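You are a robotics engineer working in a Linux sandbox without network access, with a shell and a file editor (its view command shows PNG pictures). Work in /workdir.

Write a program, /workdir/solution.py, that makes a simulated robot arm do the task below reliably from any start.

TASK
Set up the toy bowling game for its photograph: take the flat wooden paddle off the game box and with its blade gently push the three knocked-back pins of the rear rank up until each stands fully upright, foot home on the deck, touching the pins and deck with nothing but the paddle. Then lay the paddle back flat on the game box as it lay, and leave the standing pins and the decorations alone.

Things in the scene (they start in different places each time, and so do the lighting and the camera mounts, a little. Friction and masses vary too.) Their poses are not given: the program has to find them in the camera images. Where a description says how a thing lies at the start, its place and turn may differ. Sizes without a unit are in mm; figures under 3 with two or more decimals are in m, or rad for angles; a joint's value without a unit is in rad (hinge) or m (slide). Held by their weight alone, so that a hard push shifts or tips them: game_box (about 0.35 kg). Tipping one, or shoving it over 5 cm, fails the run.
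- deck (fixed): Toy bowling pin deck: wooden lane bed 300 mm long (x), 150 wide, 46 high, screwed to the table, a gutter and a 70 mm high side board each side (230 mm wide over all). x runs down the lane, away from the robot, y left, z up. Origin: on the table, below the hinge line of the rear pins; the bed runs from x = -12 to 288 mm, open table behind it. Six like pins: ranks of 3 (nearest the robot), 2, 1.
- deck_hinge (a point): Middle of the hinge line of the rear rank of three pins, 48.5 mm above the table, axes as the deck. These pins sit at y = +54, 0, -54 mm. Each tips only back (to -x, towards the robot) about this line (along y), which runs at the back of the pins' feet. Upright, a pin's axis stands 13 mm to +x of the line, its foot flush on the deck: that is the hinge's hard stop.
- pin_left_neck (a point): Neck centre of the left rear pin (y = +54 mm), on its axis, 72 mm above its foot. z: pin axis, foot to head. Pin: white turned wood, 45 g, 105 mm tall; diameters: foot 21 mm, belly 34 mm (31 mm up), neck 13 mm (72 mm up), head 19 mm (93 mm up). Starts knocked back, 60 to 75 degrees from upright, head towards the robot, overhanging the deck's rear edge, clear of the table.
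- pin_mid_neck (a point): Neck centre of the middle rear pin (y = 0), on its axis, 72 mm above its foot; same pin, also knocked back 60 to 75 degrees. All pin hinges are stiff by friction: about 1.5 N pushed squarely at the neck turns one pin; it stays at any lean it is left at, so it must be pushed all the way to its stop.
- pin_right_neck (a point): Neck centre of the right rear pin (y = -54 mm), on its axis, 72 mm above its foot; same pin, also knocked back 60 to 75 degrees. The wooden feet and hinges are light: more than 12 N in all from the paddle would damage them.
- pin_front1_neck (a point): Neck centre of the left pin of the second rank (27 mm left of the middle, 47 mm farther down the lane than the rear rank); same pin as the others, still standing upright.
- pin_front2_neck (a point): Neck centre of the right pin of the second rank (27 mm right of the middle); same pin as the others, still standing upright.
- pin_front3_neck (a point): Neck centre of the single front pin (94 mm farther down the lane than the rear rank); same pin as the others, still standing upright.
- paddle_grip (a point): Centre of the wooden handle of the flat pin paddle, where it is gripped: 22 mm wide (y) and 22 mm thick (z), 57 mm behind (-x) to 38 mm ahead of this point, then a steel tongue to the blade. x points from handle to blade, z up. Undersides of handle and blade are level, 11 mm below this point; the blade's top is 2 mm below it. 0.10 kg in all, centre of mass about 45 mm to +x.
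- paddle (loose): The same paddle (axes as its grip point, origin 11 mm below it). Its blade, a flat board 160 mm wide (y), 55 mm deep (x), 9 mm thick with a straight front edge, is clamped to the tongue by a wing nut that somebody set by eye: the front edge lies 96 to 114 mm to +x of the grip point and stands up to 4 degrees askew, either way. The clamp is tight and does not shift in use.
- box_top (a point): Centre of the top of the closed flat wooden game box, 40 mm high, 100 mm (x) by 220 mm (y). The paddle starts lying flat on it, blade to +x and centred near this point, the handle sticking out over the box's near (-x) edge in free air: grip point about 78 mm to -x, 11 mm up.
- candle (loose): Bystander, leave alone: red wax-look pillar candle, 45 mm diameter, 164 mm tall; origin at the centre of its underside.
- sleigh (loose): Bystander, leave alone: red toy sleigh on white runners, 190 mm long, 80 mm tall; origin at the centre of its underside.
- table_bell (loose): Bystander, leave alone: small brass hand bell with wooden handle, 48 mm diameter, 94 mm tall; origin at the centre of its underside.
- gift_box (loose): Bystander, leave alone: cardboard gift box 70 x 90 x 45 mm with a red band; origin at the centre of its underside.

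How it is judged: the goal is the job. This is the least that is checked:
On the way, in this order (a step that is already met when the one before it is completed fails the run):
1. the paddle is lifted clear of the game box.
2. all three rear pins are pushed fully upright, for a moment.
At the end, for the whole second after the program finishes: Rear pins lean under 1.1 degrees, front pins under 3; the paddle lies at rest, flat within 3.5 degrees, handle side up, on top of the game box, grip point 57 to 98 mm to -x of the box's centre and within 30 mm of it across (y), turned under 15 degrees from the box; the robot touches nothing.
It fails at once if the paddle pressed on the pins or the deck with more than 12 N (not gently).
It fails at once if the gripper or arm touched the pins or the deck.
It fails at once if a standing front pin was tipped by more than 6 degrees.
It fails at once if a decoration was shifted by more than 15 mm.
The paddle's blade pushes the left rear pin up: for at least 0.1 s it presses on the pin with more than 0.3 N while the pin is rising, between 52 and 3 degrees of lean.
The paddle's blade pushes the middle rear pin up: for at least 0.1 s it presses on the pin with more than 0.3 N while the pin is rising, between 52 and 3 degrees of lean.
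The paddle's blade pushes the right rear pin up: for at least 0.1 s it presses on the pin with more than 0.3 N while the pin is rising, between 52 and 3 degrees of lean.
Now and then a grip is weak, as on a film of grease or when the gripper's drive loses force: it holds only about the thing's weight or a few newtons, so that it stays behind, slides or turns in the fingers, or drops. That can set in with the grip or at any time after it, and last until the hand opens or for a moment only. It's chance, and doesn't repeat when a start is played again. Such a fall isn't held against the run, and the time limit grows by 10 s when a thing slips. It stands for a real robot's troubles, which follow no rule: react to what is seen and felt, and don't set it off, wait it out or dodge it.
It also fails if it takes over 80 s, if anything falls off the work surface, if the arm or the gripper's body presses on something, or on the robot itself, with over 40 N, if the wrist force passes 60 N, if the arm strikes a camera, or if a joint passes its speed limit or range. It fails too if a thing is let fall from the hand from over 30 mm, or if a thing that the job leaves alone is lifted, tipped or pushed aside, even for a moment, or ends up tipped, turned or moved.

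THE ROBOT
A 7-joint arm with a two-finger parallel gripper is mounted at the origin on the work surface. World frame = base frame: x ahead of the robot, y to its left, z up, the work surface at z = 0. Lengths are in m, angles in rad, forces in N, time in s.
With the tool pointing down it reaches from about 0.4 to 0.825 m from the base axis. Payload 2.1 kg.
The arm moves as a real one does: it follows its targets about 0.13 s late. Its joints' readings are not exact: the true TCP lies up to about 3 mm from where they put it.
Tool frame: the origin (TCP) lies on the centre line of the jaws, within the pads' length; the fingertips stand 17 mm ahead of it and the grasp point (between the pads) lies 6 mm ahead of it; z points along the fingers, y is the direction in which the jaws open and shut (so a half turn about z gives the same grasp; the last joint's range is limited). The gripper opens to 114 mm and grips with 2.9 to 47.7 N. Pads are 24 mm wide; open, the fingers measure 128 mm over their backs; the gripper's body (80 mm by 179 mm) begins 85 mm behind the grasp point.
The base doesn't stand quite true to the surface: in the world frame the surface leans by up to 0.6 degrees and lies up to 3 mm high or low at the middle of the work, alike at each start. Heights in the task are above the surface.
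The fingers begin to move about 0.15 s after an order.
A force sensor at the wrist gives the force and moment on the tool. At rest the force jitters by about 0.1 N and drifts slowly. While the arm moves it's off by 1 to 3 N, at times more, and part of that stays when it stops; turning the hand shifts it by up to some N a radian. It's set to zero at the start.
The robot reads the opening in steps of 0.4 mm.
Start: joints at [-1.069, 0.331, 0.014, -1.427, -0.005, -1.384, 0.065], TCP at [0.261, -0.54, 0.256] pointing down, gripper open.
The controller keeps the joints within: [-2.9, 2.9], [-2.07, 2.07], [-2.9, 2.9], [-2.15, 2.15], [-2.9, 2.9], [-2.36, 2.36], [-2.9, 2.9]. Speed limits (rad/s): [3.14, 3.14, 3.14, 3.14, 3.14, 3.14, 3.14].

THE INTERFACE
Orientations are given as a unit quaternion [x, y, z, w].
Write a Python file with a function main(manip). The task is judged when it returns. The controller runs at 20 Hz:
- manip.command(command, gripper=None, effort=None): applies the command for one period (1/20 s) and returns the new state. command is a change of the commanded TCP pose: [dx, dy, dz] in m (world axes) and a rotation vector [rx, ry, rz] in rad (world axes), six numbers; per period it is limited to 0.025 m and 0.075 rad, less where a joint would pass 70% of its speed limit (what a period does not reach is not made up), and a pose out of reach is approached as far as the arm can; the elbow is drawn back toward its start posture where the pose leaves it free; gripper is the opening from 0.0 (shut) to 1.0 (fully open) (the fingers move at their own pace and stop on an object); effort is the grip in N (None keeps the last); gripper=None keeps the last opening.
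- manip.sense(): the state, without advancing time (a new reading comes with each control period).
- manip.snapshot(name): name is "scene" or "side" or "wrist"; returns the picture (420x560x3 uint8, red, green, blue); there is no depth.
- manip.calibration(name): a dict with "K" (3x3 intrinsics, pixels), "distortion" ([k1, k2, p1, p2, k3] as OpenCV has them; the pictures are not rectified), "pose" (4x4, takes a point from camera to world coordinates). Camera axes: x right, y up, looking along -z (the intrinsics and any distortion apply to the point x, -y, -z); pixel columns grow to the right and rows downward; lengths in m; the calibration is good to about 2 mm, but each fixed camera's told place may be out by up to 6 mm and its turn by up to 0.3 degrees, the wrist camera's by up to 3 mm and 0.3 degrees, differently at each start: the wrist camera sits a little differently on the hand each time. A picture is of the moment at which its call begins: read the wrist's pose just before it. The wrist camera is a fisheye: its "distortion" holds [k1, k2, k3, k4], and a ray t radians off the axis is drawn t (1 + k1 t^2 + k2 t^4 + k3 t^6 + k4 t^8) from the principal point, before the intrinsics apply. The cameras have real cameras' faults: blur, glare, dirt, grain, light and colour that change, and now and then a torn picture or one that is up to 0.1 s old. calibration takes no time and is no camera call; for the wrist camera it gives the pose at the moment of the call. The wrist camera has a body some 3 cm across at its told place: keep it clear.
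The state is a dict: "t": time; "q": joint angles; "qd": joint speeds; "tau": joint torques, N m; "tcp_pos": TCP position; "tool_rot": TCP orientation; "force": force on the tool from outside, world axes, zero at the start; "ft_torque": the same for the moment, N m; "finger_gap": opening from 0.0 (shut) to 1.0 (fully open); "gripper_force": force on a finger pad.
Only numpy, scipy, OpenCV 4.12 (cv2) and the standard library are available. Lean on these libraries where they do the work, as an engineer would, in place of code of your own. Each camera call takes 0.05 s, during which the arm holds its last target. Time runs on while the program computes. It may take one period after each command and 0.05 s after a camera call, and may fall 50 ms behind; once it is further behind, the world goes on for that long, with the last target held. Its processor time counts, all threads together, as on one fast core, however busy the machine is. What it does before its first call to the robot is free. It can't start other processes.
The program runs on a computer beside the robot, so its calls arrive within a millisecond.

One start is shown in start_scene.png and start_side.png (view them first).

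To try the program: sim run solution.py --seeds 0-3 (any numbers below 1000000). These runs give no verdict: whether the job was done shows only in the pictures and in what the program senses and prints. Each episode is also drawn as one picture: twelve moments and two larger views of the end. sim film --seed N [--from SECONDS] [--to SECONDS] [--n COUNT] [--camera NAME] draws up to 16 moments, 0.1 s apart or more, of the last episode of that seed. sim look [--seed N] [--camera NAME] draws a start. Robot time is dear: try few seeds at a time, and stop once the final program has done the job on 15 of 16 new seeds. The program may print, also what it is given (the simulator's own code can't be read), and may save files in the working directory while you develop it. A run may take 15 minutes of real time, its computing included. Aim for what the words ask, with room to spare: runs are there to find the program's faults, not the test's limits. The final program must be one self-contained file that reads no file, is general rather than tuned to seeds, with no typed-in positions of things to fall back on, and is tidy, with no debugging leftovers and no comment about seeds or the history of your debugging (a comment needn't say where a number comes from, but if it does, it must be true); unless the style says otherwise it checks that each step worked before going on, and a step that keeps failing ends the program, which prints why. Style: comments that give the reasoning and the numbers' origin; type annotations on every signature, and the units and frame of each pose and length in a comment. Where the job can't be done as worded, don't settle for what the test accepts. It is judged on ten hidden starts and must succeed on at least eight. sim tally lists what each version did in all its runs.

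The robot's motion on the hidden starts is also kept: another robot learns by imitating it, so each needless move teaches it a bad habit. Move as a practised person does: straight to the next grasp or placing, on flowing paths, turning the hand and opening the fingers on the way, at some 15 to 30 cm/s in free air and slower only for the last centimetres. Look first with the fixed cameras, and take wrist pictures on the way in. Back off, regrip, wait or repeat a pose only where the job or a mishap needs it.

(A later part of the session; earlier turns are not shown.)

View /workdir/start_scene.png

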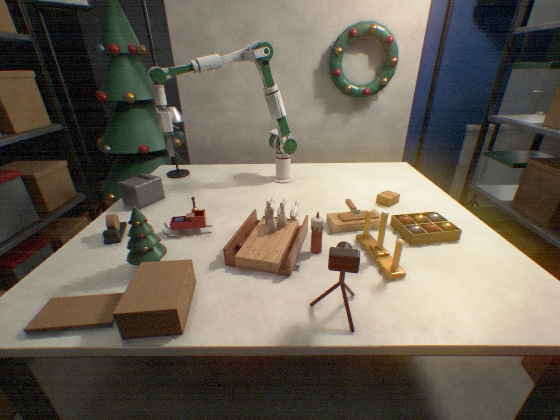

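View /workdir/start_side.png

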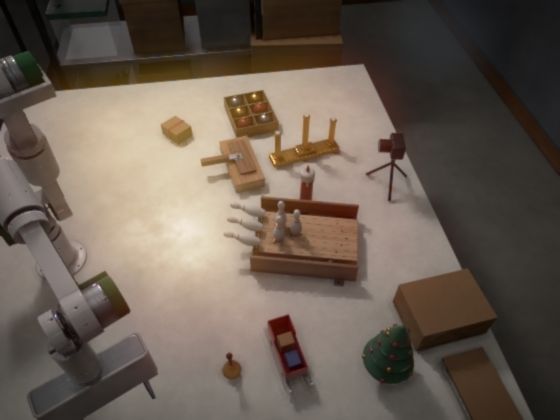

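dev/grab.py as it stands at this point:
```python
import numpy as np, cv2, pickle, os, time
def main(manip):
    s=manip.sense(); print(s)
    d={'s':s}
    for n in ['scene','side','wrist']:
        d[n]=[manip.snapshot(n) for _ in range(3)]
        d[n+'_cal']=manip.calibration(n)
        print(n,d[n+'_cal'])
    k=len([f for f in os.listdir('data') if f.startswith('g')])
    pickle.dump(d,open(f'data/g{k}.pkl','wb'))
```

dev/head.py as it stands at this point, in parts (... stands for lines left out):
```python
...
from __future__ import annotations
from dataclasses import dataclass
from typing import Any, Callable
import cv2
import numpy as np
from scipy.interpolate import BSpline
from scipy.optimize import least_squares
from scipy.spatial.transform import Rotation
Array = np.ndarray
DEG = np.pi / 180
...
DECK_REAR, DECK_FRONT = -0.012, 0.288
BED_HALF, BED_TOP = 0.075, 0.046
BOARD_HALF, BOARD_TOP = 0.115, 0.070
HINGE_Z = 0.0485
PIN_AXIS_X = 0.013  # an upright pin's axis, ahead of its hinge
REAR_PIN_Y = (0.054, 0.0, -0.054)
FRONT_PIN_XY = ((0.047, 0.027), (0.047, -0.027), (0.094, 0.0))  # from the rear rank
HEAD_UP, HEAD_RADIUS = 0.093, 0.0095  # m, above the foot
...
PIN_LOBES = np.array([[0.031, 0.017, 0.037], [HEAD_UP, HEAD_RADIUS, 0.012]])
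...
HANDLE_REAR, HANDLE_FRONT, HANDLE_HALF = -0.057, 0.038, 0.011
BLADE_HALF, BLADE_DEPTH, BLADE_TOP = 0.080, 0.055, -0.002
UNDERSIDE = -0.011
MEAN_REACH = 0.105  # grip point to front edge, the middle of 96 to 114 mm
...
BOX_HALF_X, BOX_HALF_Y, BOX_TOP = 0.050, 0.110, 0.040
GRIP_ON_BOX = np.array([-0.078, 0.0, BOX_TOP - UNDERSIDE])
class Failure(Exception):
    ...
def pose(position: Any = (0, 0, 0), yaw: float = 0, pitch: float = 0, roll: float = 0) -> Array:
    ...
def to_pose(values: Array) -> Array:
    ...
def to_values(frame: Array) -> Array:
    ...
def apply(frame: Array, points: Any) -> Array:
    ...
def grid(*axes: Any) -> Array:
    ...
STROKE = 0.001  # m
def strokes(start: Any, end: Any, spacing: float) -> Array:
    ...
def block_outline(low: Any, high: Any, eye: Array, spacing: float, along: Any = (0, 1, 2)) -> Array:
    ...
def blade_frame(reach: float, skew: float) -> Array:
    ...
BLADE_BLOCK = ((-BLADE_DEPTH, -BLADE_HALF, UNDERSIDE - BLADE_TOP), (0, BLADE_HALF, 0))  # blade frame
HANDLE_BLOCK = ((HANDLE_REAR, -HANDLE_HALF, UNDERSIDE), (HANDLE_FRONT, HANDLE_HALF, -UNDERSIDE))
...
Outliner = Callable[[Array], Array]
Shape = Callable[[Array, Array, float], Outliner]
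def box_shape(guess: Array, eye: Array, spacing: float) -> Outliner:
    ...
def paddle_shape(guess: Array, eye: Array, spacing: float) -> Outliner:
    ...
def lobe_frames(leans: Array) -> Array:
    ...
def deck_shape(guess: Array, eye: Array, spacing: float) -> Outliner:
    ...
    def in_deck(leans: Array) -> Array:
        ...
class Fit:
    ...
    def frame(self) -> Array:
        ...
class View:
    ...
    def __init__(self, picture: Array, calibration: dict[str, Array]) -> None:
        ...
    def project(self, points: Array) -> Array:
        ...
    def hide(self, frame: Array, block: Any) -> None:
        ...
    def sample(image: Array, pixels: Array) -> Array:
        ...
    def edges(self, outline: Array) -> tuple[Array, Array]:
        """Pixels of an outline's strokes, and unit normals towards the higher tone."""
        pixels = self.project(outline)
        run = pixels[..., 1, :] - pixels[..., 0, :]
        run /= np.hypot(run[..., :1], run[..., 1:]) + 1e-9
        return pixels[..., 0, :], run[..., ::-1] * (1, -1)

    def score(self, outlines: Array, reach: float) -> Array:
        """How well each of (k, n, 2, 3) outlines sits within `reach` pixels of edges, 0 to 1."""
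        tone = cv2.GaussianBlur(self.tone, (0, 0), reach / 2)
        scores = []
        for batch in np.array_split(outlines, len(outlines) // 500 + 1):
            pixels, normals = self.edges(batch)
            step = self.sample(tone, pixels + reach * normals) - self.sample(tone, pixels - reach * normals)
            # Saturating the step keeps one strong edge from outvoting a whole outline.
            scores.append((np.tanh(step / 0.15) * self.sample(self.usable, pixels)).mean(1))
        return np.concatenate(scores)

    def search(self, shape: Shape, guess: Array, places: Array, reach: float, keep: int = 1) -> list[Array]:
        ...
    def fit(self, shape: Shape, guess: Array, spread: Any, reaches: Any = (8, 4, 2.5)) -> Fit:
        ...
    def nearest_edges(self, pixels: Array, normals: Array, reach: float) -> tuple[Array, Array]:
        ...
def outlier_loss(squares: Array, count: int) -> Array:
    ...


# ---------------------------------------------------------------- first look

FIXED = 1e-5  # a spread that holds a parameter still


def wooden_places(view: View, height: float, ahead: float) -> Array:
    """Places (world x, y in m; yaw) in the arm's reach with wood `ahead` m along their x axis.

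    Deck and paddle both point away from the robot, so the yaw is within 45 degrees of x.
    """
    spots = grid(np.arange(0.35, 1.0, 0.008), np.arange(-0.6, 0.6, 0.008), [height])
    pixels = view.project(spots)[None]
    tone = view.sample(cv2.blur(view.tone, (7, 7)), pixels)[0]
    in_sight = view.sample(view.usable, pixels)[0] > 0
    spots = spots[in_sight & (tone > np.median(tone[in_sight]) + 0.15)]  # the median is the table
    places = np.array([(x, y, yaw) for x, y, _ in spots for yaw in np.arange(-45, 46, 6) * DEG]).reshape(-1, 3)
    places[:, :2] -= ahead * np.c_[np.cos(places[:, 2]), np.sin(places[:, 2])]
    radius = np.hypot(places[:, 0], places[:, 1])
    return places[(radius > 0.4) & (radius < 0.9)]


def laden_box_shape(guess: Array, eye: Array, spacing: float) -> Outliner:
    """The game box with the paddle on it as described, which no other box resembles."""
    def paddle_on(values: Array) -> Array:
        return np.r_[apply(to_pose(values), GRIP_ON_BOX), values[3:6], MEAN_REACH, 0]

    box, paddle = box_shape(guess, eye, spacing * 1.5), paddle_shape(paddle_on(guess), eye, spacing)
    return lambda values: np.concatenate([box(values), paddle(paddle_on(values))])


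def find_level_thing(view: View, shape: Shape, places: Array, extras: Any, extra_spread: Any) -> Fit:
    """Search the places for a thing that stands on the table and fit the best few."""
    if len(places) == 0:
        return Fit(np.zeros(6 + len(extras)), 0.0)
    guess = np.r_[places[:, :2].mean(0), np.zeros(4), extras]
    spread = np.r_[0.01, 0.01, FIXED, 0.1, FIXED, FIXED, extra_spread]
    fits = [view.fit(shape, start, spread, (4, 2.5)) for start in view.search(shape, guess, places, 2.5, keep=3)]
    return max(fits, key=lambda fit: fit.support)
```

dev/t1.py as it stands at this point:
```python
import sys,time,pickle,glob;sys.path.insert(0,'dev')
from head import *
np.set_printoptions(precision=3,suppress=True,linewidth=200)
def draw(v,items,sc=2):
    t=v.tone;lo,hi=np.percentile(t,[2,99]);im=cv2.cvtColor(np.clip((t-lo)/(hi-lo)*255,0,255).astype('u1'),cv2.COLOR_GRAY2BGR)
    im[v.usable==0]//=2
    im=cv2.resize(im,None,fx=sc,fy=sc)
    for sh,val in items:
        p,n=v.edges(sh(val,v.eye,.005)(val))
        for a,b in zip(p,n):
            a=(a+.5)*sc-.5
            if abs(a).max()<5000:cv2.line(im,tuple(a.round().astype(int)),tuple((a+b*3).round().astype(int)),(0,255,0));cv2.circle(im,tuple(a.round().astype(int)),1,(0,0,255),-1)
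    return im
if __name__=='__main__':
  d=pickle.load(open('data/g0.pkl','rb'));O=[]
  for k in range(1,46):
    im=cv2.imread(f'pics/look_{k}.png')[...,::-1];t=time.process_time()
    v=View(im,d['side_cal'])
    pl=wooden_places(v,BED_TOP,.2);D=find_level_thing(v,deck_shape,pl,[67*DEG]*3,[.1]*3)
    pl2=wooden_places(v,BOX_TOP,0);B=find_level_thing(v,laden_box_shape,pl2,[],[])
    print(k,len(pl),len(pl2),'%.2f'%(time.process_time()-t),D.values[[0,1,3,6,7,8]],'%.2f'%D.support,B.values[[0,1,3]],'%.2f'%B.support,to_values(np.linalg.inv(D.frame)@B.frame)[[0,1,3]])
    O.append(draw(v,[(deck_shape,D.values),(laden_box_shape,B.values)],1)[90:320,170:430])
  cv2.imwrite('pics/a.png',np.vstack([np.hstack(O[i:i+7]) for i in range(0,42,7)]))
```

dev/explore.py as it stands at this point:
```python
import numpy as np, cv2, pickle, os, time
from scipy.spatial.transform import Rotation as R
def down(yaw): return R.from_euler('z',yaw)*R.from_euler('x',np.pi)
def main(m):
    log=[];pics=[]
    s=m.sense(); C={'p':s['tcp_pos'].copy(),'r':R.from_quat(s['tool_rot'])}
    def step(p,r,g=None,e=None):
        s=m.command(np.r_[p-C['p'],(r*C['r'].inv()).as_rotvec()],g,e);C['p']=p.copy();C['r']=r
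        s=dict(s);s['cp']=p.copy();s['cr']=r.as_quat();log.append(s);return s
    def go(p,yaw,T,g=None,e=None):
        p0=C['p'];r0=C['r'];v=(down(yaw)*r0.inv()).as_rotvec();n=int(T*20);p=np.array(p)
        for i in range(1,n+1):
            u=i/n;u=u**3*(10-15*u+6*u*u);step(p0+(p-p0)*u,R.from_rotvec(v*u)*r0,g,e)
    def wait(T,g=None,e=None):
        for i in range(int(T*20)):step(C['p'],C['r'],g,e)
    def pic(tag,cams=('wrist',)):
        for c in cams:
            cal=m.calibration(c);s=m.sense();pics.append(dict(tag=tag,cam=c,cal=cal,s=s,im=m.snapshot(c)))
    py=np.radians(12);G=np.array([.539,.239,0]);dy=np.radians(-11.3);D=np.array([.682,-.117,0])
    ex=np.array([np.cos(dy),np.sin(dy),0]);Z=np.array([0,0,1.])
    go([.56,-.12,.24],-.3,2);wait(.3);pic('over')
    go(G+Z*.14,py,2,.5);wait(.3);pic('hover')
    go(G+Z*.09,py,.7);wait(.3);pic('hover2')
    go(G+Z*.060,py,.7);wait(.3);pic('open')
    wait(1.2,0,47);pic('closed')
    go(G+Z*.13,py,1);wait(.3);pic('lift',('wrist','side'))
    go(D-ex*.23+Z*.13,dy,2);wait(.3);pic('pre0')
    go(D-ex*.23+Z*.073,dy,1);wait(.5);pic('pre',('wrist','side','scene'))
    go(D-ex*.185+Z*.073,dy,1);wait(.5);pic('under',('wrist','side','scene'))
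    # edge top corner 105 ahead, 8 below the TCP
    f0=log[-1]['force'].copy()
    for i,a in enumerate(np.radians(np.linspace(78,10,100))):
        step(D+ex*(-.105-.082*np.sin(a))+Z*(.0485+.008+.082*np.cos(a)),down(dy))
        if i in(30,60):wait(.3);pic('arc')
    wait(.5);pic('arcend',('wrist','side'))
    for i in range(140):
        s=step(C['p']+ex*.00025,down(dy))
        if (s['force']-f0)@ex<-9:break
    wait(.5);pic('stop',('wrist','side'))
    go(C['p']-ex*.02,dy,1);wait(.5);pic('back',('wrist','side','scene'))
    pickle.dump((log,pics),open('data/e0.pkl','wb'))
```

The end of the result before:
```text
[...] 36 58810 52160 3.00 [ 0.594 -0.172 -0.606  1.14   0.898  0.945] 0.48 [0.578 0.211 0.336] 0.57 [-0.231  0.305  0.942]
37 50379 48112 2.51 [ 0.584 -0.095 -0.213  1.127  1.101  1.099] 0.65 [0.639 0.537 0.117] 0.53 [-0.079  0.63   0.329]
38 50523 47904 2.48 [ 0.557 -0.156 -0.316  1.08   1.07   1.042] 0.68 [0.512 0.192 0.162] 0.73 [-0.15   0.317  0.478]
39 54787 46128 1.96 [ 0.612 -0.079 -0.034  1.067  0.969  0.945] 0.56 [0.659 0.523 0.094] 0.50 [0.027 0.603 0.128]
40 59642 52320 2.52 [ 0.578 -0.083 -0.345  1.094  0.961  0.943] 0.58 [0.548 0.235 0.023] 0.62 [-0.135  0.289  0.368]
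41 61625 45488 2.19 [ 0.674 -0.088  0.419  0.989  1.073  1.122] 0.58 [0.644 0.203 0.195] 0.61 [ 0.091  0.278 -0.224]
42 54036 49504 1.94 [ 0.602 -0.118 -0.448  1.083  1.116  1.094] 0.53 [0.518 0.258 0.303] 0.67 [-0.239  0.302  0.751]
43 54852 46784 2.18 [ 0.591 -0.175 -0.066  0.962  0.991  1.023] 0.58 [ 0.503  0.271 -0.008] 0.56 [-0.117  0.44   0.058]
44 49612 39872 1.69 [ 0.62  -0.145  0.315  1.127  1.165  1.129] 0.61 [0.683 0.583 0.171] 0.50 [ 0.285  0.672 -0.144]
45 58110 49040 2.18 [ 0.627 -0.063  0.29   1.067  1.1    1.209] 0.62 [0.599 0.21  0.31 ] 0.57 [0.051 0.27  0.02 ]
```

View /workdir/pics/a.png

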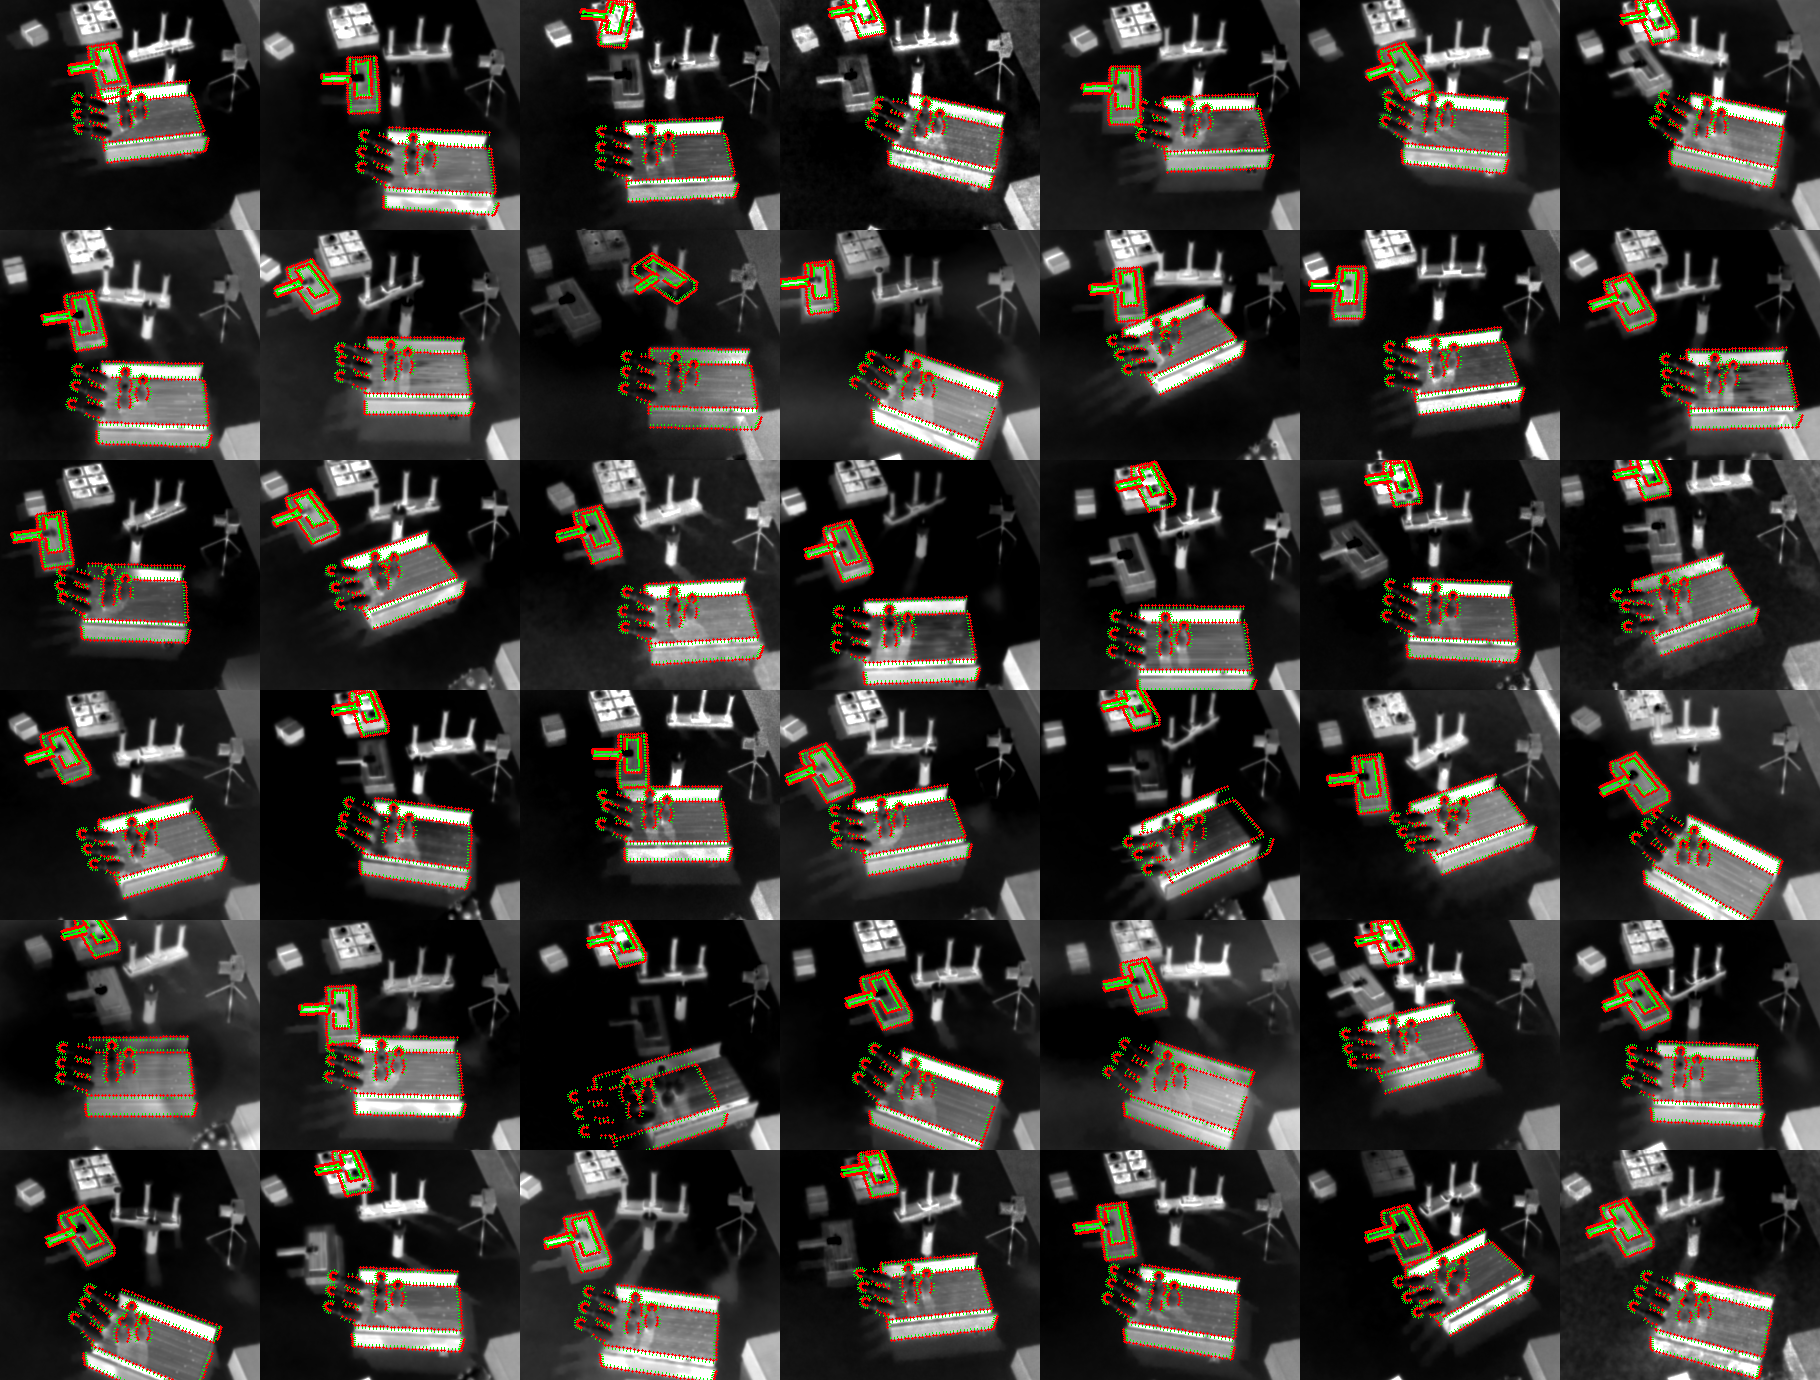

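```bash
cd /workdir; cat > dev/grab.py <<'E'
import numpy as np, cv2, pickle, os, time
def main(manip):
    s=manip.sense(); print(s['tcp_pos'])
    d={'s':s}
    for n,c in [('side',3),('scene',1),('wrist',1)]:
        d[n]=[manip.snapshot(n) for _ in range(c)]
        d[n+'_cal']=manip.calibration(n)
    import hashlib
    pickle.dump(d,open('data/h_%s.pkl'%hashlib.md5(d['side'][0].tobytes()).hexdigest()[:6],'wb'))
    print(hashlib.md5(d['side'][0].tobytes()).hexdigest()[:6])
E
sim run dev/grab.py --seeds 4,7,10,11,12,18,25,26,28,29,31,34 | grep -v peaks | tee data/h.txt
python3 - <<'E'
s=open('/workdir/dev/head.py').read()
a=s.index('    def score(');b=s.index('    def fit(')
s=s[:a]+'''    def search(self, shape: Shape, guess: Array, spots: Array, yaws: Array, reach: float,
               keep: int = 1) -> list[Array]:
        """The guess moved to its best few distinct places among spots (world x, y; m) and yaws.

        A place scores by the step in tone across the outline, `reach` pixels to each side.
        """
        tone = cv2.GaussianBlur(self.tone, (0, 0), reach / 2)
        tone[self.usable == 0] = np.nan
        # Sliding a thing over the table adds the same vector to all its homogeneous pixels.
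        slides = ((spots - guess[:2]) @ self.matrix[:, :2].T).astype(np.float32)
        scores = np.empty((len(spots), len(yaws)))
        for k, yaw in enumerate(yaws):
            turned = np.r_[guess[:3], yaw, guess[4:]]
            outline = shape(turned, self.eye, 0.018)(turned)
            across, down = (reach * self.edges(outline)[1].T).astype(np.float32)
            image = (outline[:, 0] @ self.matrix[:, :3].T + self.matrix[:, 3]).astype(np.float32)
            u, v, depth = (slides[:, axis, None] + image[:, axis] for axis in range(3))
            u, v = u / depth, v / depth
            high, low = (cv2.remap(tone, u + side * across, v + side * down, cv2.INTER_NEAREST,
                                   borderValue=np.nan) for side in (1, -1))
            # Capping the step keeps one strong edge from outvoting a whole outline.
            scores[:, k] = cv2.patchNaNs(np.clip(high - low, -0.1, 0.1), 0).mean(1)
        found = []
        for _ in range(keep):
            spot, turn = np.unravel_index(np.argmax(scores), scores.shape)
            scores[np.linalg.norm(spots - spots[spot], axis=1) < 0.02] = -1
            found.append(np.r_[spots[spot], guess[2], yaws[turn], guess[4:]])
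        return found

'''+s[b:]
a=s.index('def wooden_places(');b=s.index('def laden_box_shape(')
s=s[:a]+s[b:]
a=s.index('def find_level_thing(')
s=s[:a]+'''def find_on_table(view: View, shape: Shape, extras: Any, extra_spread: Any) -> Fit:
    """Search the arm's reach for a thing that stands on the table and fit the best few places.

    Deck and paddle point away from the robot, so only yaws within 54 degrees of x are tried.
    """
    spots = grid(np.arange(0.3, 0.9, 0.01), np.arange(-0.6, 0.6, 0.01))
    spots = spots[np.abs(np.linalg.norm(spots, axis=1) - 0.68) < 0.22]
    guess = np.r_[spots.mean(0), np.zeros(4), extras]
    starts = view.search(shape, guess, spots, np.arange(-54, 55, 6) * DEG, 2.5, keep=3)
    spread = np.r_[0.01, 0.01, FIXED, 0.1, FIXED, FIXED, extra_spread]
    return max((view.fit(shape, start, spread, (4, 2.5)) for start in starts), key=lambda fit: fit.support)
'''
open('/workdir/dev/head.py','w').write(s)
s=open('/workdir/dev/t1.py').read()
s=s[:s.index("if __name__")]+'''if __name__=='__main__':
  import re
  d=pickle.load(open('data/g0.pkl','rb'));O=[]
  L=[(k,cv2.imread(f'pics/look_{k}.png')[...,::-1],d['side_cal']) for k in range(1,46)]
  for k,h in re.findall(r'seed (\\d+): ran.*?\\n    ([0-9a-f]{6})\\n',open('data/h.txt').read(),re.S):
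    d=pickle.load(open(f'data/h_{h}.pkl','rb'));L.append(('h'+k,d['side'][0],d['side_cal']))
  for k,im,cal in L:
    t=time.process_time()
    v=View(im,cal)
    D=find_on_table(v,deck_shape,[67*DEG]*3,[.1]*3)
    B=find_on_table(v,laden_box_shape,[],[])
    print(k,'%.2f'%(time.process_time()-t),D.values[[0,1,3,6,7,8]],'%.2f'%D.support,B.values[[0,1,3]],'%.2f'%B.support,to_values(np.linalg.inv(D.frame)@B.frame)[[0,1,3]],'r %.3f %.3f'%(np.hypot(*apply(D.frame,[-.22,0,0])[:2]),np.hypot(*apply(B.frame,GRIP_ON_BOX)[:2])))
    O.append(draw(v,[(deck_shape,D.values),(laden_box_shape,B.values)],1)[90:320,170:430])
  O=O[1:]
  cv2.imwrite('pics/a.png',np.vstack([np.hstack(O[i:i+7]) for i in range(0,56,7)]))
'''
open('/workdir/dev/t1.py','w').write(s)
E
OMP_NUM_THREADS=1 OPENBLAS_NUM_THREADS=1 python3 dev/t1.py
```

View /workdir/pics/a.png

```text
seed 4: ran (1.55 s)
  printed:
    [ 0.26252694 -0.53923404  0.25107253]
    41d76d
seed 7: ran (1.55 s)
  printed:
    [ 0.26249913 -0.53921737  0.25104995]
    379e80
seed 10: ran (1.55 s)
  printed:
    [ 0.26252091 -0.53923142  0.25106062]
    20ab79
seed 11: ran (1.55 s)
  printed:
    [ 0.26251327 -0.53921908  0.2510499 ]
    772f35
seed 12: ran (1.55 s)
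  printed:
    [ 0.26252333 -0.53922564  0.25106184]
    145cf8
seed 18: ran (1.55 s)
  printed:
    [ 0.26250902 -0.53922348  0.25106293]
    cacad3
seed 25: ran (1.55 s)
  printed:
    [ 0.26251713 -0.53922964  0.25105974]
    22e252
seed 26: ran (1.55 s)
  printed:
    [ 0.26249534 -0.53922669  0.2510825 ]
    63db11
seed 28: ran (1.55 s)
  printed:
    [ 0.26250895 -0.53923543  0.25105847]
    9e8179
seed 29: ran (1.55 s)
  printed:
    [ 0.26250776 -0.53924247  0.25106663]
    a33e31
seed 31: ran (1.55 s)
  printed:
    [ 0.26249693 -0.53925912  0.25109029]
    795b55
seed 34: ran (1.55 s)
  printed:
    [ 0.26250835 -0.5392309   0.2510799 ]
    b309b4
12 run
1 0.38 [ 0.615  0.017 -0.026  1.056  1.173  1.146] 0.57 [0.662 0.268 0.059] 0.74 [0.04  0.253 0.085] r 0.396 0.641
2 0.36 [ 0.663 -0.147 -0.223  1.072  1.089  1.008] 0.54 [ 0.635  0.202 -0.107] 0.76 [-0.104  0.335  0.115] r 0.459 0.596
3 0.36 [ 0.609 -0.116 -0.105  1.032  1.077  1.085] 0.54 [0.686 0.548 0.063] 0.53 [0.008 0.668 0.168] r 0.401 0.816
4 0.35 [ 0.667 -0.007 -0.451  1.023  1.051  1.07 ] 0.64 [0.548 0.225 0.036] 0.61 [-0.208  0.157  0.487] r 0.478 0.520
5 0.33 [ 0.679 -0.027 -0.116  1.049  1.255  1.11 ] 0.55 [ 0.57   0.166 -0.121] 0.67 [-0.13   0.179 -0.005] r 0.460 0.523
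6 0.37 [ 0.633  0.009 -0.278  1.048  1.092  0.897] 0.61 [0.65  0.267 0.28 ] 0.57 [-0.055  0.254  0.557] r 0.427 0.625
7 0.35 [ 0.671 -0.006 -0.434  1.121  1.016  1.035] 0.64 [0.582 0.287 0.313] 0.52 [-0.204  0.229  0.747] r 0.479 0.572
8 0.51 [ 0.587 -0.15  -0.194  1.004  1.014  1.111] 0.61 [0.571 0.186 0.07 ] 0.71 [-0.08   0.326  0.264] r 0.386 0.525
9 0.44 [ 0.618 -0.059 -0.179  0.934  1.103  1.133] 0.55 [0.48  0.369 0.322] 0.66 [-0.212  0.397  0.501] r 0.402 0.532
10 0.47 [ 0.678 -0.113 -0.183  1.021  1.073  1.124] 0.65 [0.468 0.281 0.334] 0.52 [-0.278  0.349  0.517] r 0.467 0.470
11 0.51 [ 0.62  -0.101 -0.592  1.053  0.968  0.93 ] 0.55 [0.439 0.371 0.005] 0.59 [-0.414  0.291  0.597] r 0.438 0.517
12 0.48 [ 0.609 -0.002  0.366  1.258  1.05   1.114] 0.59 [ 0.602  0.308 -0.067] 0.63 [ 0.105  0.292 -0.433] r 0.411 0.611
13 0.42 [ 0.636 -0.065 -0.003  0.939  1.036  1.138] 0.58 [ 0.469  0.341 -0.123] 0.51 [-0.168  0.405 -0.12 ] r 0.421 0.526
14 0.50 [ 0.675 -0.119 -0.139  1.144  1.138  1.137] 0.46 [0.525 0.282 0.345] 0.58 [-0.204  0.376  0.484] r 0.466 0.519
15 0.50 [ 0.559 -0.035 -0.198  1.144  1.108  1.015] 0.59 [0.475 0.255 0.037] 0.58 [-0.139  0.267  0.235] r 0.344 0.470
16 0.44 [ 0.599 -0.012  0.272  1.324  1.1    1.215] 0.65 [0.476 0.371 0.35 ] 0.65 [-0.016  0.402  0.078] r 0.394 0.529
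17 0.53 [ 0.671 -0.134 -0.096  1.072  1.139  1.118] 0.60 [0.553 0.267 0.194] 0.57 [-0.156  0.388  0.29 ] r 0.466 0.539
18 0.45 [ 0.542 -0.174 -0.117  1.108  1.13   1.137] 0.59 [0.514 0.195 0.203] 0.53 [-0.071  0.364  0.32 ] r 0.356 0.473
19 0.44 [ 0.579 -0.201 -0.164  1.051  1.074  1.079] 0.50 [0.587 0.123 0.135] 0.50 [-0.046  0.321  0.299] r 0.398 0.522
20 0.51 [ 0.624 -0.105 -0.216  1.005  0.973  0.964] 0.57 [0.486 0.205 0.41 ] 0.57 [-0.201  0.273  0.626] r 0.413 0.449
21 0.52 [ 0.554 -0.092  0.225  1.018  0.94   1.116] 0.52 [ 0.642  0.252 -0.04 ] 0.58 [ 0.163  0.316 -0.265] r 0.368 0.620
22 0.50 [ 0.618 -0.14   0.146  1.051  1.041  0.988] 0.56 [0.518 0.316 0.275] 0.74 [-0.033  0.466  0.129] r 0.436 0.532
23 0.48 [ 0.622 -0.064 -0.328  1.131  1.133  1.002] 0.51 [0.698 0.52  0.056] 0.55 [-0.116  0.577  0.383] r 0.414 0.806
24 0.45 [ 0.625 -0.016 -0.171  1.019  0.932  1.036] 0.56 [ 0.676  0.263 -0.126] 0.64 [0.003 0.284 0.046] r 0.408 0.658
25 0.48 [ 0.543 -0.053  0.051  1.031  1.125  0.966] 0.57 [0.45  0.243 0.347] 0.75 [-0.078  0.3    0.296] r 0.330 0.434
26 0.58 [ 0.607 -0.152  0.317  1.094  1.039  1.004] 0.49 [0.671 0.502 0.228] 0.47 [ 0.265  0.602 -0.089] r 0.455 0.767
27 0.46 [ 0.671 -0.076  0.251  1.156  1.133  1.101] 0.59 [0.524 0.184 0.005] 0.45 [-0.078  0.289 -0.247] r 0.476 0.482
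28 0.51 [ 0.612 -0.116 -0.728  1.22   1.098  1.125] 0.64 [0.553 0.181 0.4  ] 0.69 [-0.241  0.182  1.129] r 0.449 0.504
29 0.44 [ 0.56  -0.091 -0.157  1.171  1.174  1.1  ] 0.56 [0.658 0.239 0.099] 0.50 [0.045 0.341 0.256] r 0.347 0.625
30 0.47 [ 0.586 -0.088 -0.189  1.167  0.984  1.019] 0.57 [ 0.561  0.169 -0.074] 0.61 [-0.073  0.249  0.115] r 0.373 0.514
31 0.42 [ 0.633 -0.206  0.182  1.137  1.1    1.099] 0.55 [0.701 0.469 0.269] 0.45 [0.189 0.652 0.088] r 0.484 0.770
32 0.54 [ 0.61  -0.136 -0.559  0.999  1.085  0.974] 0.51 [0.646 0.224 0.216] 0.63 [-0.161  0.325  0.775] r 0.424 0.606
33 0.55 [ 0.595 -0.107 -0.538  1.157  1.17   1.162] 0.53 [0.646 0.293 0.135] 0.51 [-0.161  0.369  0.674] r 0.406 0.635
34 0.45 [ 0.528 -0.01   0.144  1.128  0.927  1.141] 0.62 [0.519 0.288 0.346] 0.44 [0.034 0.296 0.202] r 0.313 0.517
35 0.51 [ 0.58  -0.11  -0.211  1.143  1.002  1.128] 0.54 [0.568 0.235 0.346] 0.58 [-0.083  0.335  0.556] r 0.370 0.537
36 0.47 [ 0.593 -0.174 -0.593  1.085  1.119  0.92 ] 0.49 [0.574 0.215 0.295] 0.62 [-0.233  0.312  0.889] r 0.414 0.536
37 0.52 [ 0.584 -0.095 -0.214  1.128  1.104  1.103] 0.64 [0.641 0.547 0.253] 0.52 [-0.08   0.639  0.466] r 0.372 0.773
38 0.53 [ 0.557 -0.156 -0.315  1.079  1.073  1.038] 0.67 [0.512 0.192 0.162] 0.75 [-0.15   0.317  0.477] r 0.359 0.471
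39 0.45 [ 0.612 -0.079 -0.034  1.059  0.975  0.945] 0.56 [ 0.489  0.164 -0.001] 0.71 [-0.131  0.24   0.033] r 0.399 0.442
40 0.54 [ 0.577 -0.084 -0.338  1.072  1.388  1.394] 0.60 [0.549 0.237 0.064] 0.61 [-0.133  0.293  0.401] r 0.370 0.525
41 0.50 [ 0.674 -0.088  0.42   0.986  1.071  1.124] 0.57 [0.644 0.203 0.197] 0.61 [ 0.092  0.278 -0.223] r 0.505 0.598
42 0.49 [ 0.603 -0.118 -0.449  1.087  1.117  1.031] 0.55 [0.519 0.258 0.297] 0.64 [-0.239  0.302  0.747] r 0.405 0.503
43 0.51 [ 0.591 -0.175 -0.067  0.956  0.998  1.028] 0.59 [ 0.503  0.271 -0.004] 0.57 [-0.118  0.439  0.063] r 0.404 0.504
44 0.47 [ 0.62  -0.145  0.315  1.127  1.161  1.128] 0.60 [0.692 0.517 0.164] 0.51 [ 0.274  0.607 -0.151] r 0.463 0.796
45 0.46 [ 0.627 -0.063  0.29   1.064  1.095  1.169] 0.64 [0.598 0.21  0.317] 0.59 [0.051 0.27  0.027] r 0.435 0.556
h4 0.53 [ 0.68  -0.013 -0.473  1.49   1.242  1.156] 0.65 [0.569 0.221 0.007] 0.59 [-0.205  0.158  0.48 ] r 0.491 0.538
h7 0.48 [ 0.658 -0.002 -0.445  1.122  1.014  1.029] 0.65 [0.646 0.556 0.163] 0.53 [-0.251  0.498  0.608] r 0.469 0.787
h10 0.38 [ 0.698 -0.115 -0.145  1.095  1.118  1.133] 0.65 [0.647 0.588 0.145] 0.55 [-0.152  0.688  0.29 ] r 0.487 0.811
h11 0.34 [ 0.635 -0.104 -0.575  1.508  1.417  1.418] 0.58 [0.45  0.382 0.005] 0.59 [-0.42   0.307  0.58 ] r 0.451 0.533
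h12 0.37 [0.599 0.003 0.38  0.944 1.08  1.116] 0.58 [ 0.584  0.304 -0.038] 0.63 [ 0.097  0.286 -0.418] r 0.402 0.592
h18 0.34 [ 0.558 -0.163 -0.116  1.117  1.165  1.161] 0.60 [0.534 0.205 0.192] 0.58 [-0.067  0.362  0.308] r 0.367 0.495
h25 0.36 [ 0.565 -0.039  0.047  1.014  1.121  1.051] 0.61 [0.471 0.263 0.34 ] 0.79 [-0.08   0.306  0.293] r 0.349 0.462
h26 0.36 [ 0.625 -0.142  0.347  1.124  1.047  1.01 ] 0.58 [0.669 0.561 0.193] 0.55 [ 0.28   0.646 -0.154] r 0.471 0.805
h28 0.36 [ 0.621 -0.109 -0.715  1.26   1.112  1.13 ] 0.61 [0.559 0.178 0.412] 0.68 [-0.235  0.176  1.127] r 0.457 0.509
h29 0.37 [ 0.547 -0.087 -0.153  1.175  1.174  1.097] 0.56 [0.641 0.241 0.107] 0.50 [0.043 0.338 0.26 ] r 0.334 0.610
h31 0.37 [ 0.627 -0.18   0.227  1.156  1.118  1.128] 0.51 [0.667 0.501 0.309] 0.44 [0.192 0.654 0.082] r 0.472 0.761
h34 0.36 [0.546 0.    0.17  1.119 0.925 1.144] 0.63 [0.536 0.3   0.364] 0.50 [0.04  0.297 0.194] r 0.332 0.537
```

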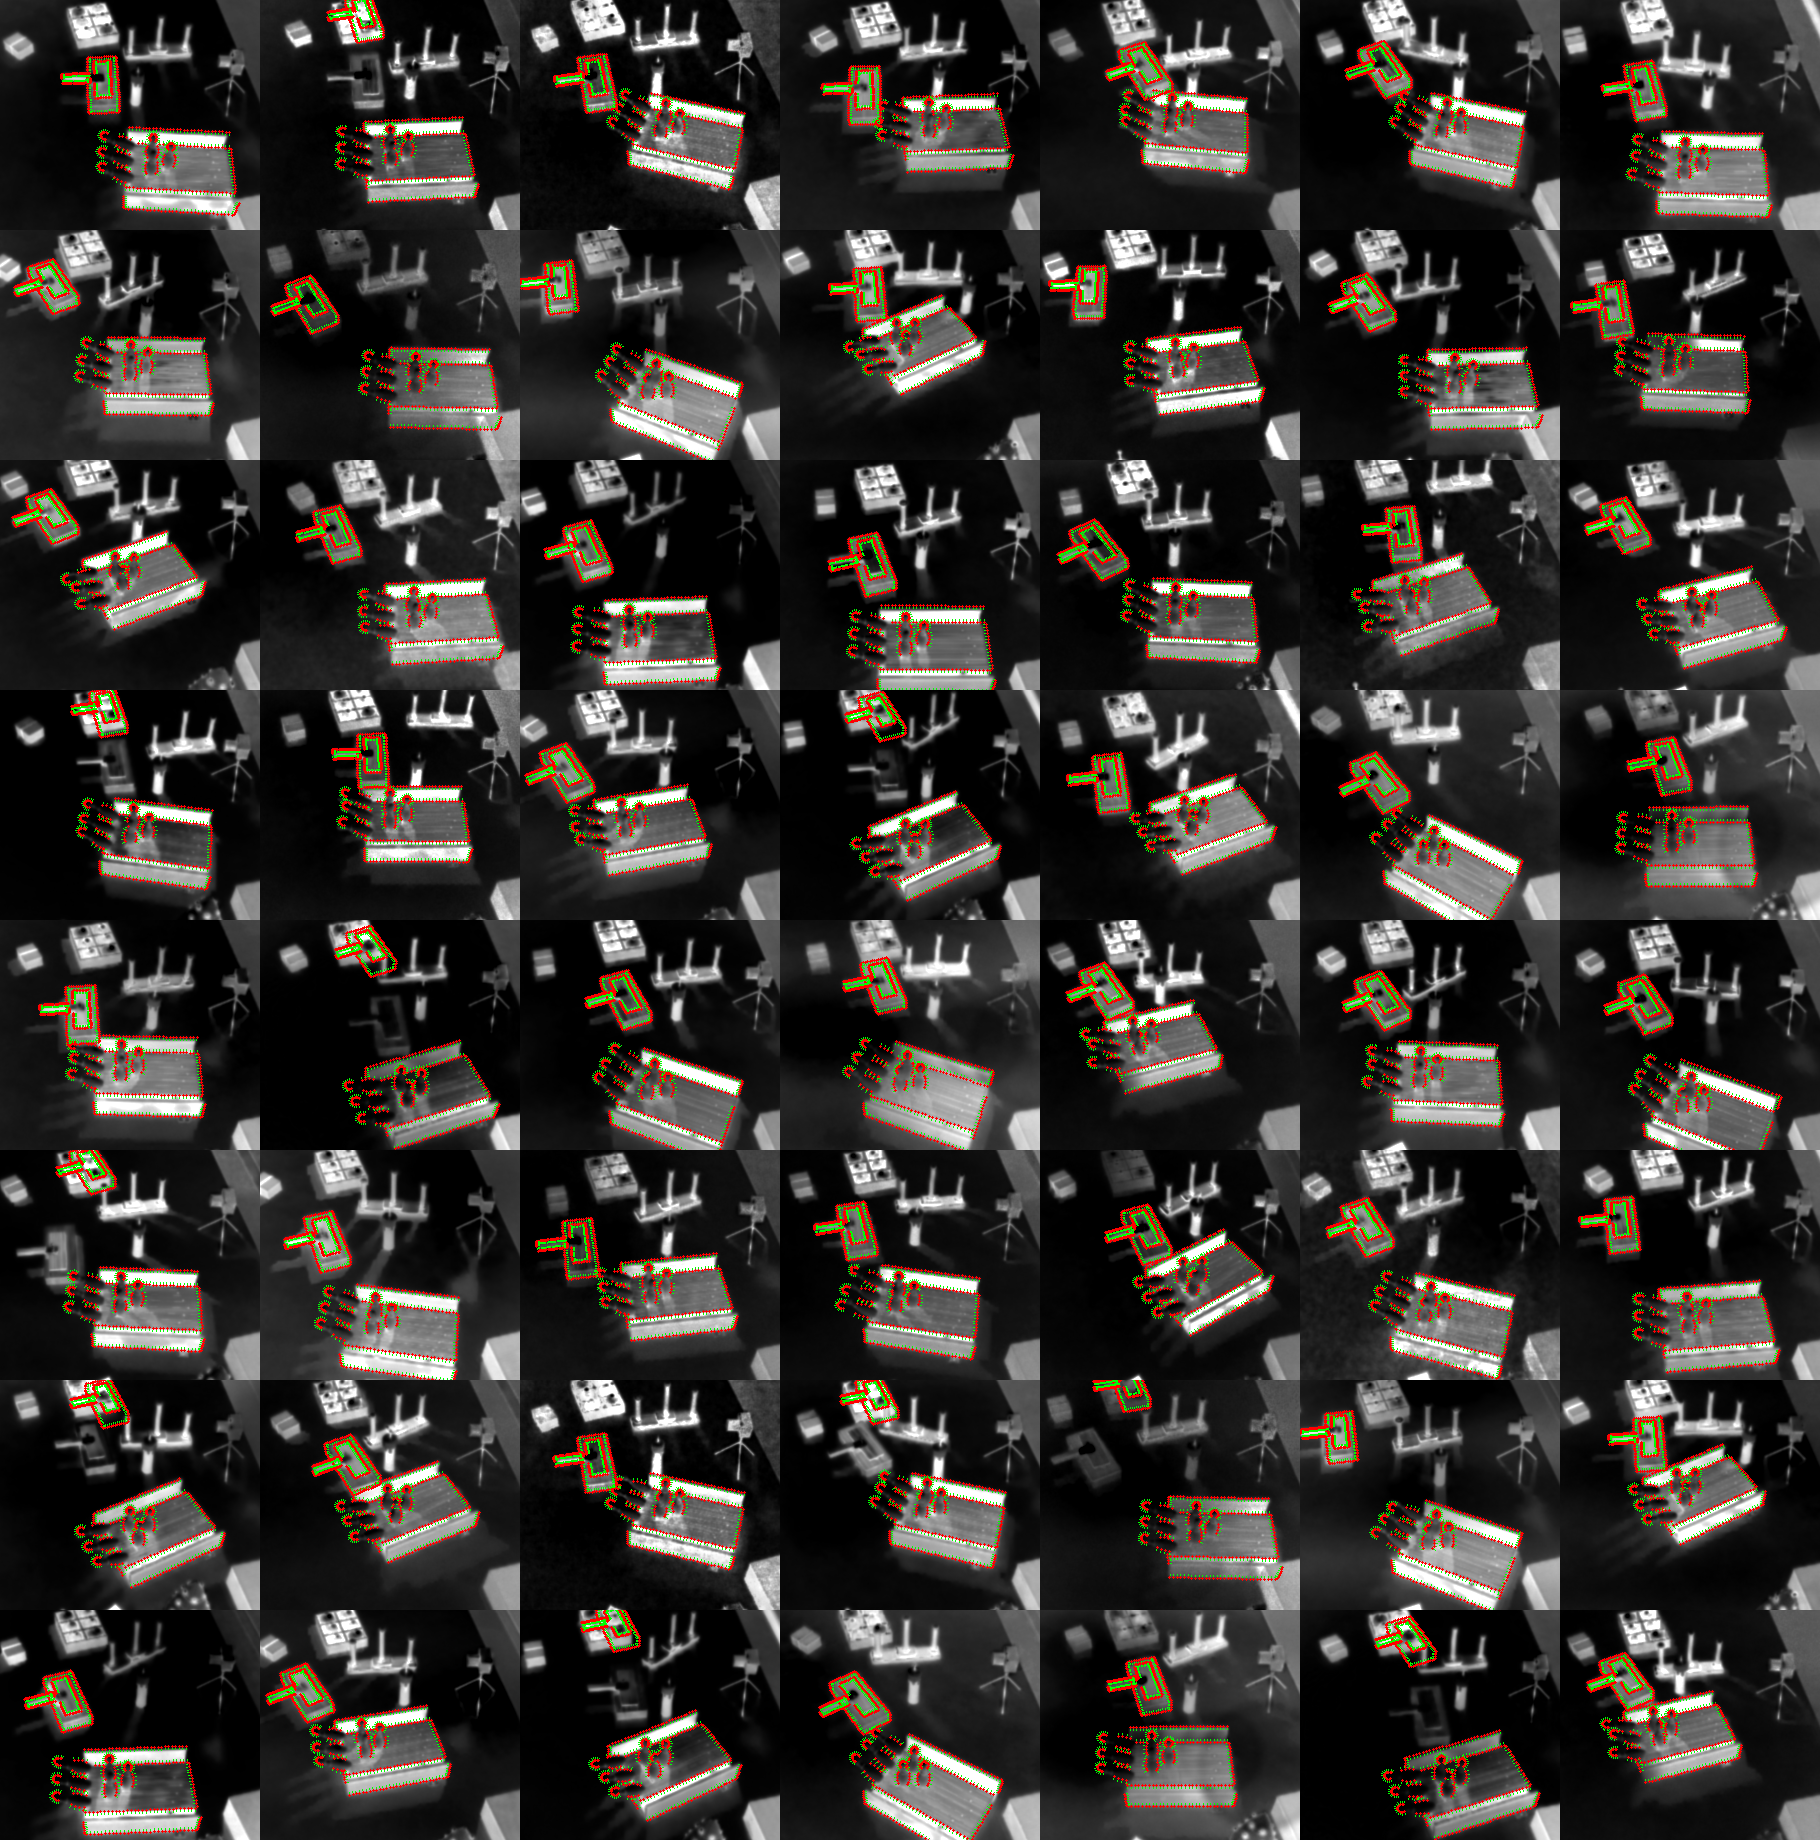

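```bash
cd /workdir; python3 - <<'E'
s=open('/workdir/dev/head.py').read()
a=s.index('def laden_box_shape(');b=s.index('def find_on_table(')
s=s[:a]+'''def box_with_handle_shape(guess: Array, eye: Array, spacing: float) -> Outliner:
    """The game box and the handle that sticks out over its edge, which no other box has.

    The blade is left out: from afar a sheen can make it look paler than the box.
    """
    overhang = (HANDLE_BLOCK[0], (-BOX_HALF_X - GRIP_ON_BOX[0], *HANDLE_BLOCK[1][1:]))
    handle = block_outline(*(GRIP_ON_BOX + overhang), apply(np.linalg.inv(to_pose(guess)), eye), spacing / 2)
    handle = handle[handle[:, 0, 0] < -BOX_HALF_X - 0.005]
    box = box_shape(guess, eye, spacing)
    return lambda values: np.concatenate([box(values), apply(to_pose(values), handle)])


'''+s[b:]
s=s.replace("np.r_[0.01, 0.01, FIXED, 0.1, FIXED, FIXED, extra_spread]","np.r_[0.01, 0.01, FIXED, 0.1, FIXED, FIXED, extra_spread]")
open('/workdir/dev/head.py','w').write(s)
E
sed -i 's/laden_box_shape/box_with_handle_shape/g' dev/t1.py
OMP_NUM_THREADS=1 OPENBLAS_NUM_THREADS=1 python3 dev/t1.py | cut -d']' -f2-3 | paste - - 
cat > dev/kin.py <<'E'
import pickle,numpy as np
from scipy.spatial.transform import Rotation as R
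from scipy.optimize import least_squares
log,_=pickle.load(open('data/e0.pkl','rb'));log=log[::3]
def fk(q,p):
    r=np.eye(3);x=np.zeros(3)
    for ax,s,a,off in zip('zyzyzyz',[1,1,1,-1,1,-1,1],q,[[0,0,p[0]],[0,0,0],[p[4],0,p[1]],[p[5],0,0],[0,0,p[2]],[p[6],0,0],[0,0,p[3]]]):
        r=r@R.from_euler(ax,s*a).as_matrix();x=x+r@off
    return x
o=least_squares(lambda p:np.concatenate([fk(s['q'],p)-s['tcp_pos'] for s in log]),[.3,.4,.4,.3,0,0,0]);print(o.x,o.fun.std())
d,a,b,L=o.x[:4]
m=np.sqrt(a*a+b*b+2*a*b*np.cos(2.12))
for z in(.02,.07,.14):print(z,[round(np.sqrt(m*m-(z+L*np.cos(al)-d)**2)-L*np.sin(al),3) for al in np.radians([0,5,10,15,20])])
E
python3 dev/kin.py
```

```text
 0.57 [ 0.671  0.242 -0.111] 0.43 [ 0.05   0.227 -0.085	 0.54 [ 0.635  0.204 -0.104] 0.65 [-0.105  0.336  0.119
 0.54 [ 0.649  0.22  -0.061] 0.78 [0.005 0.338 0.044	 0.64 [0.549 0.224 0.037] 0.74 [-0.207  0.156  0.488
 0.55 [ 0.569  0.165 -0.126] 0.60 [-0.131  0.178 -0.01 	 0.61 [0.647 0.277 0.328] 0.58 [-0.06   0.262  0.606
 0.64 [0.582 0.288 0.316] 0.66 [-0.204  0.229  0.75 	 0.61 [0.571 0.188 0.079] 0.73 [-0.08   0.328  0.273
 0.55 [0.478 0.37  0.381] 0.68 [-0.214  0.398  0.561	 0.65 [0.468 0.28  0.333] 0.72 [-0.278  0.348  0.516
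 0.55 [ 0.428  0.367 -0.038] 0.62 [-0.421  0.281  0.553	 0.59 [0.685 0.569 0.162] 0.58 [ 0.275  0.505 -0.204
 0.58 [ 0.466  0.334 -0.147] 0.65 [-0.172  0.399 -0.145	 0.46 [0.532 0.275 0.254] 0.65 [-0.197  0.37   0.393
 0.59 [0.474 0.242 0.047] 0.66 [-0.138  0.255  0.245	 0.65 [0.479 0.359 0.35 ] 0.73 [-0.016  0.39   0.078
 0.60 [0.553 0.268 0.2  ] 0.76 [-0.156  0.389  0.296	 0.59 [0.514 0.197 0.21 ] 0.68 [-0.071  0.365  0.327
 0.50 [0.69  0.487 0.056] 0.64 [-0.003  0.697  0.22 	 0.57 [0.485 0.206 0.41 ] 0.70 [-0.202  0.274  0.626
 0.52 [ 0.642  0.251 -0.042] 0.78 [ 0.162  0.315 -0.267	 0.56 [0.517 0.318 0.305] 0.77 [-0.034  0.467  0.159
 0.51 [0.694 0.52  0.064] 0.63 [-0.12   0.576  0.392	 0.56 [0.678 0.541 0.072] 0.64 [-0.042  0.557  0.244
 0.57 [0.451 0.243 0.332] 0.85 [-0.077  0.3    0.281	 0.49 [0.661 0.561 0.171] 0.59 [ 0.274  0.661 -0.146
 0.59 [ 0.524  0.177 -0.006] 0.69 [-0.08   0.281 -0.257	 0.64 [0.554 0.18  0.401] 0.79 [-0.241  0.182  1.13 
 0.56 [0.658 0.24  0.102] 0.80 [0.045 0.341 0.259	 0.57 [ 0.561  0.168 -0.081] 0.63 [-0.074  0.247  0.108
 0.55 [0.675 0.52  0.109] 0.47 [ 0.173  0.707 -0.073	 0.51 [0.645 0.224 0.215] 0.73 [-0.161  0.324  0.774
 0.53 [0.646 0.295 0.137] 0.76 [-0.162  0.371  0.676	 0.62 [0.519 0.289 0.349] 0.63 [0.034 0.296 0.205
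 0.54 [0.654 0.528 0.043] 0.65 [-0.061  0.639  0.254	 0.49 [0.575 0.223 0.352] 0.62 [-0.236  0.319  0.945
 0.64 [ 0.505  0.101 -0.212] 0.46 [-0.119  0.175  0.001	 0.67 [0.513 0.194 0.173] 0.78 [-0.15   0.319  0.488
 0.56 [ 0.489  0.163 -0.007] 0.65 [-0.131  0.238  0.026	 0.60 [0.548 0.236 0.044] 0.66 [-0.134  0.292  0.381
 0.57 [0.646 0.193 0.199] 0.68 [ 0.089  0.268 -0.221	 0.55 [0.52  0.257 0.3  ] 0.76 [-0.237  0.301  0.749
 0.59 [ 0.504  0.271 -0.008] 0.72 [-0.116  0.439  0.059	 0.60 [0.666 0.574 0.083] 0.54 [ 0.266  0.669 -0.232
 0.64 [0.603 0.204 0.253] 0.65 [ 0.054  0.263 -0.037	 0.65 [0.569 0.22  0.007] 0.74 [-0.204  0.157  0.48 
 0.65 [0.569 0.296 0.311] 0.68 [-0.208  0.23   0.756	 0.65 [0.49  0.24  0.354] 0.70 [-0.257  0.321  0.499
 0.58 [ 0.439  0.38  -0.031] 0.62 [-0.427  0.299  0.544	 0.58 [0.659 0.559 0.185] 0.53 [ 0.262  0.494 -0.195
 0.60 [0.534 0.206 0.204] 0.70 [-0.067  0.364  0.32 	 0.61 [0.471 0.263 0.328] 0.87 [-0.08   0.306  0.282
 0.58 [0.667 0.561 0.197] 0.60 [ 0.28   0.646 -0.15 	 0.61 [0.56  0.177 0.41 ] 0.75 [-0.234  0.176  1.124
 0.56 [0.641 0.241 0.109] 0.81 [0.043 0.338 0.262	 0.51 [0.641 0.552 0.171] 0.48 [ 0.178  0.71  -0.057
 0.63 [0.535 0.3   0.367] 0.73 [0.04  0.297 0.197	
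[ 4.92083286e+00  5.59049737e-01  4.75694093e-01  5.03948649e+00
 -3.50718543e-02  7.98604485e-02 -2.36817647e-03] 0.017175873218729973
0.02 [np.float64(0.492), np.float64(0.058), np.float64(-0.368), np.float64(-0.794), np.float64(-1.24)]
0.07 [np.float64(0.475), np.float64(0.043), np.float64(-0.376), np.float64(-0.794), np.float64(-1.226)]
0.14 [np.float64(0.441), np.float64(0.012), np.float64(-0.398), np.float64(-0.801), np.float64(-1.215)]
```

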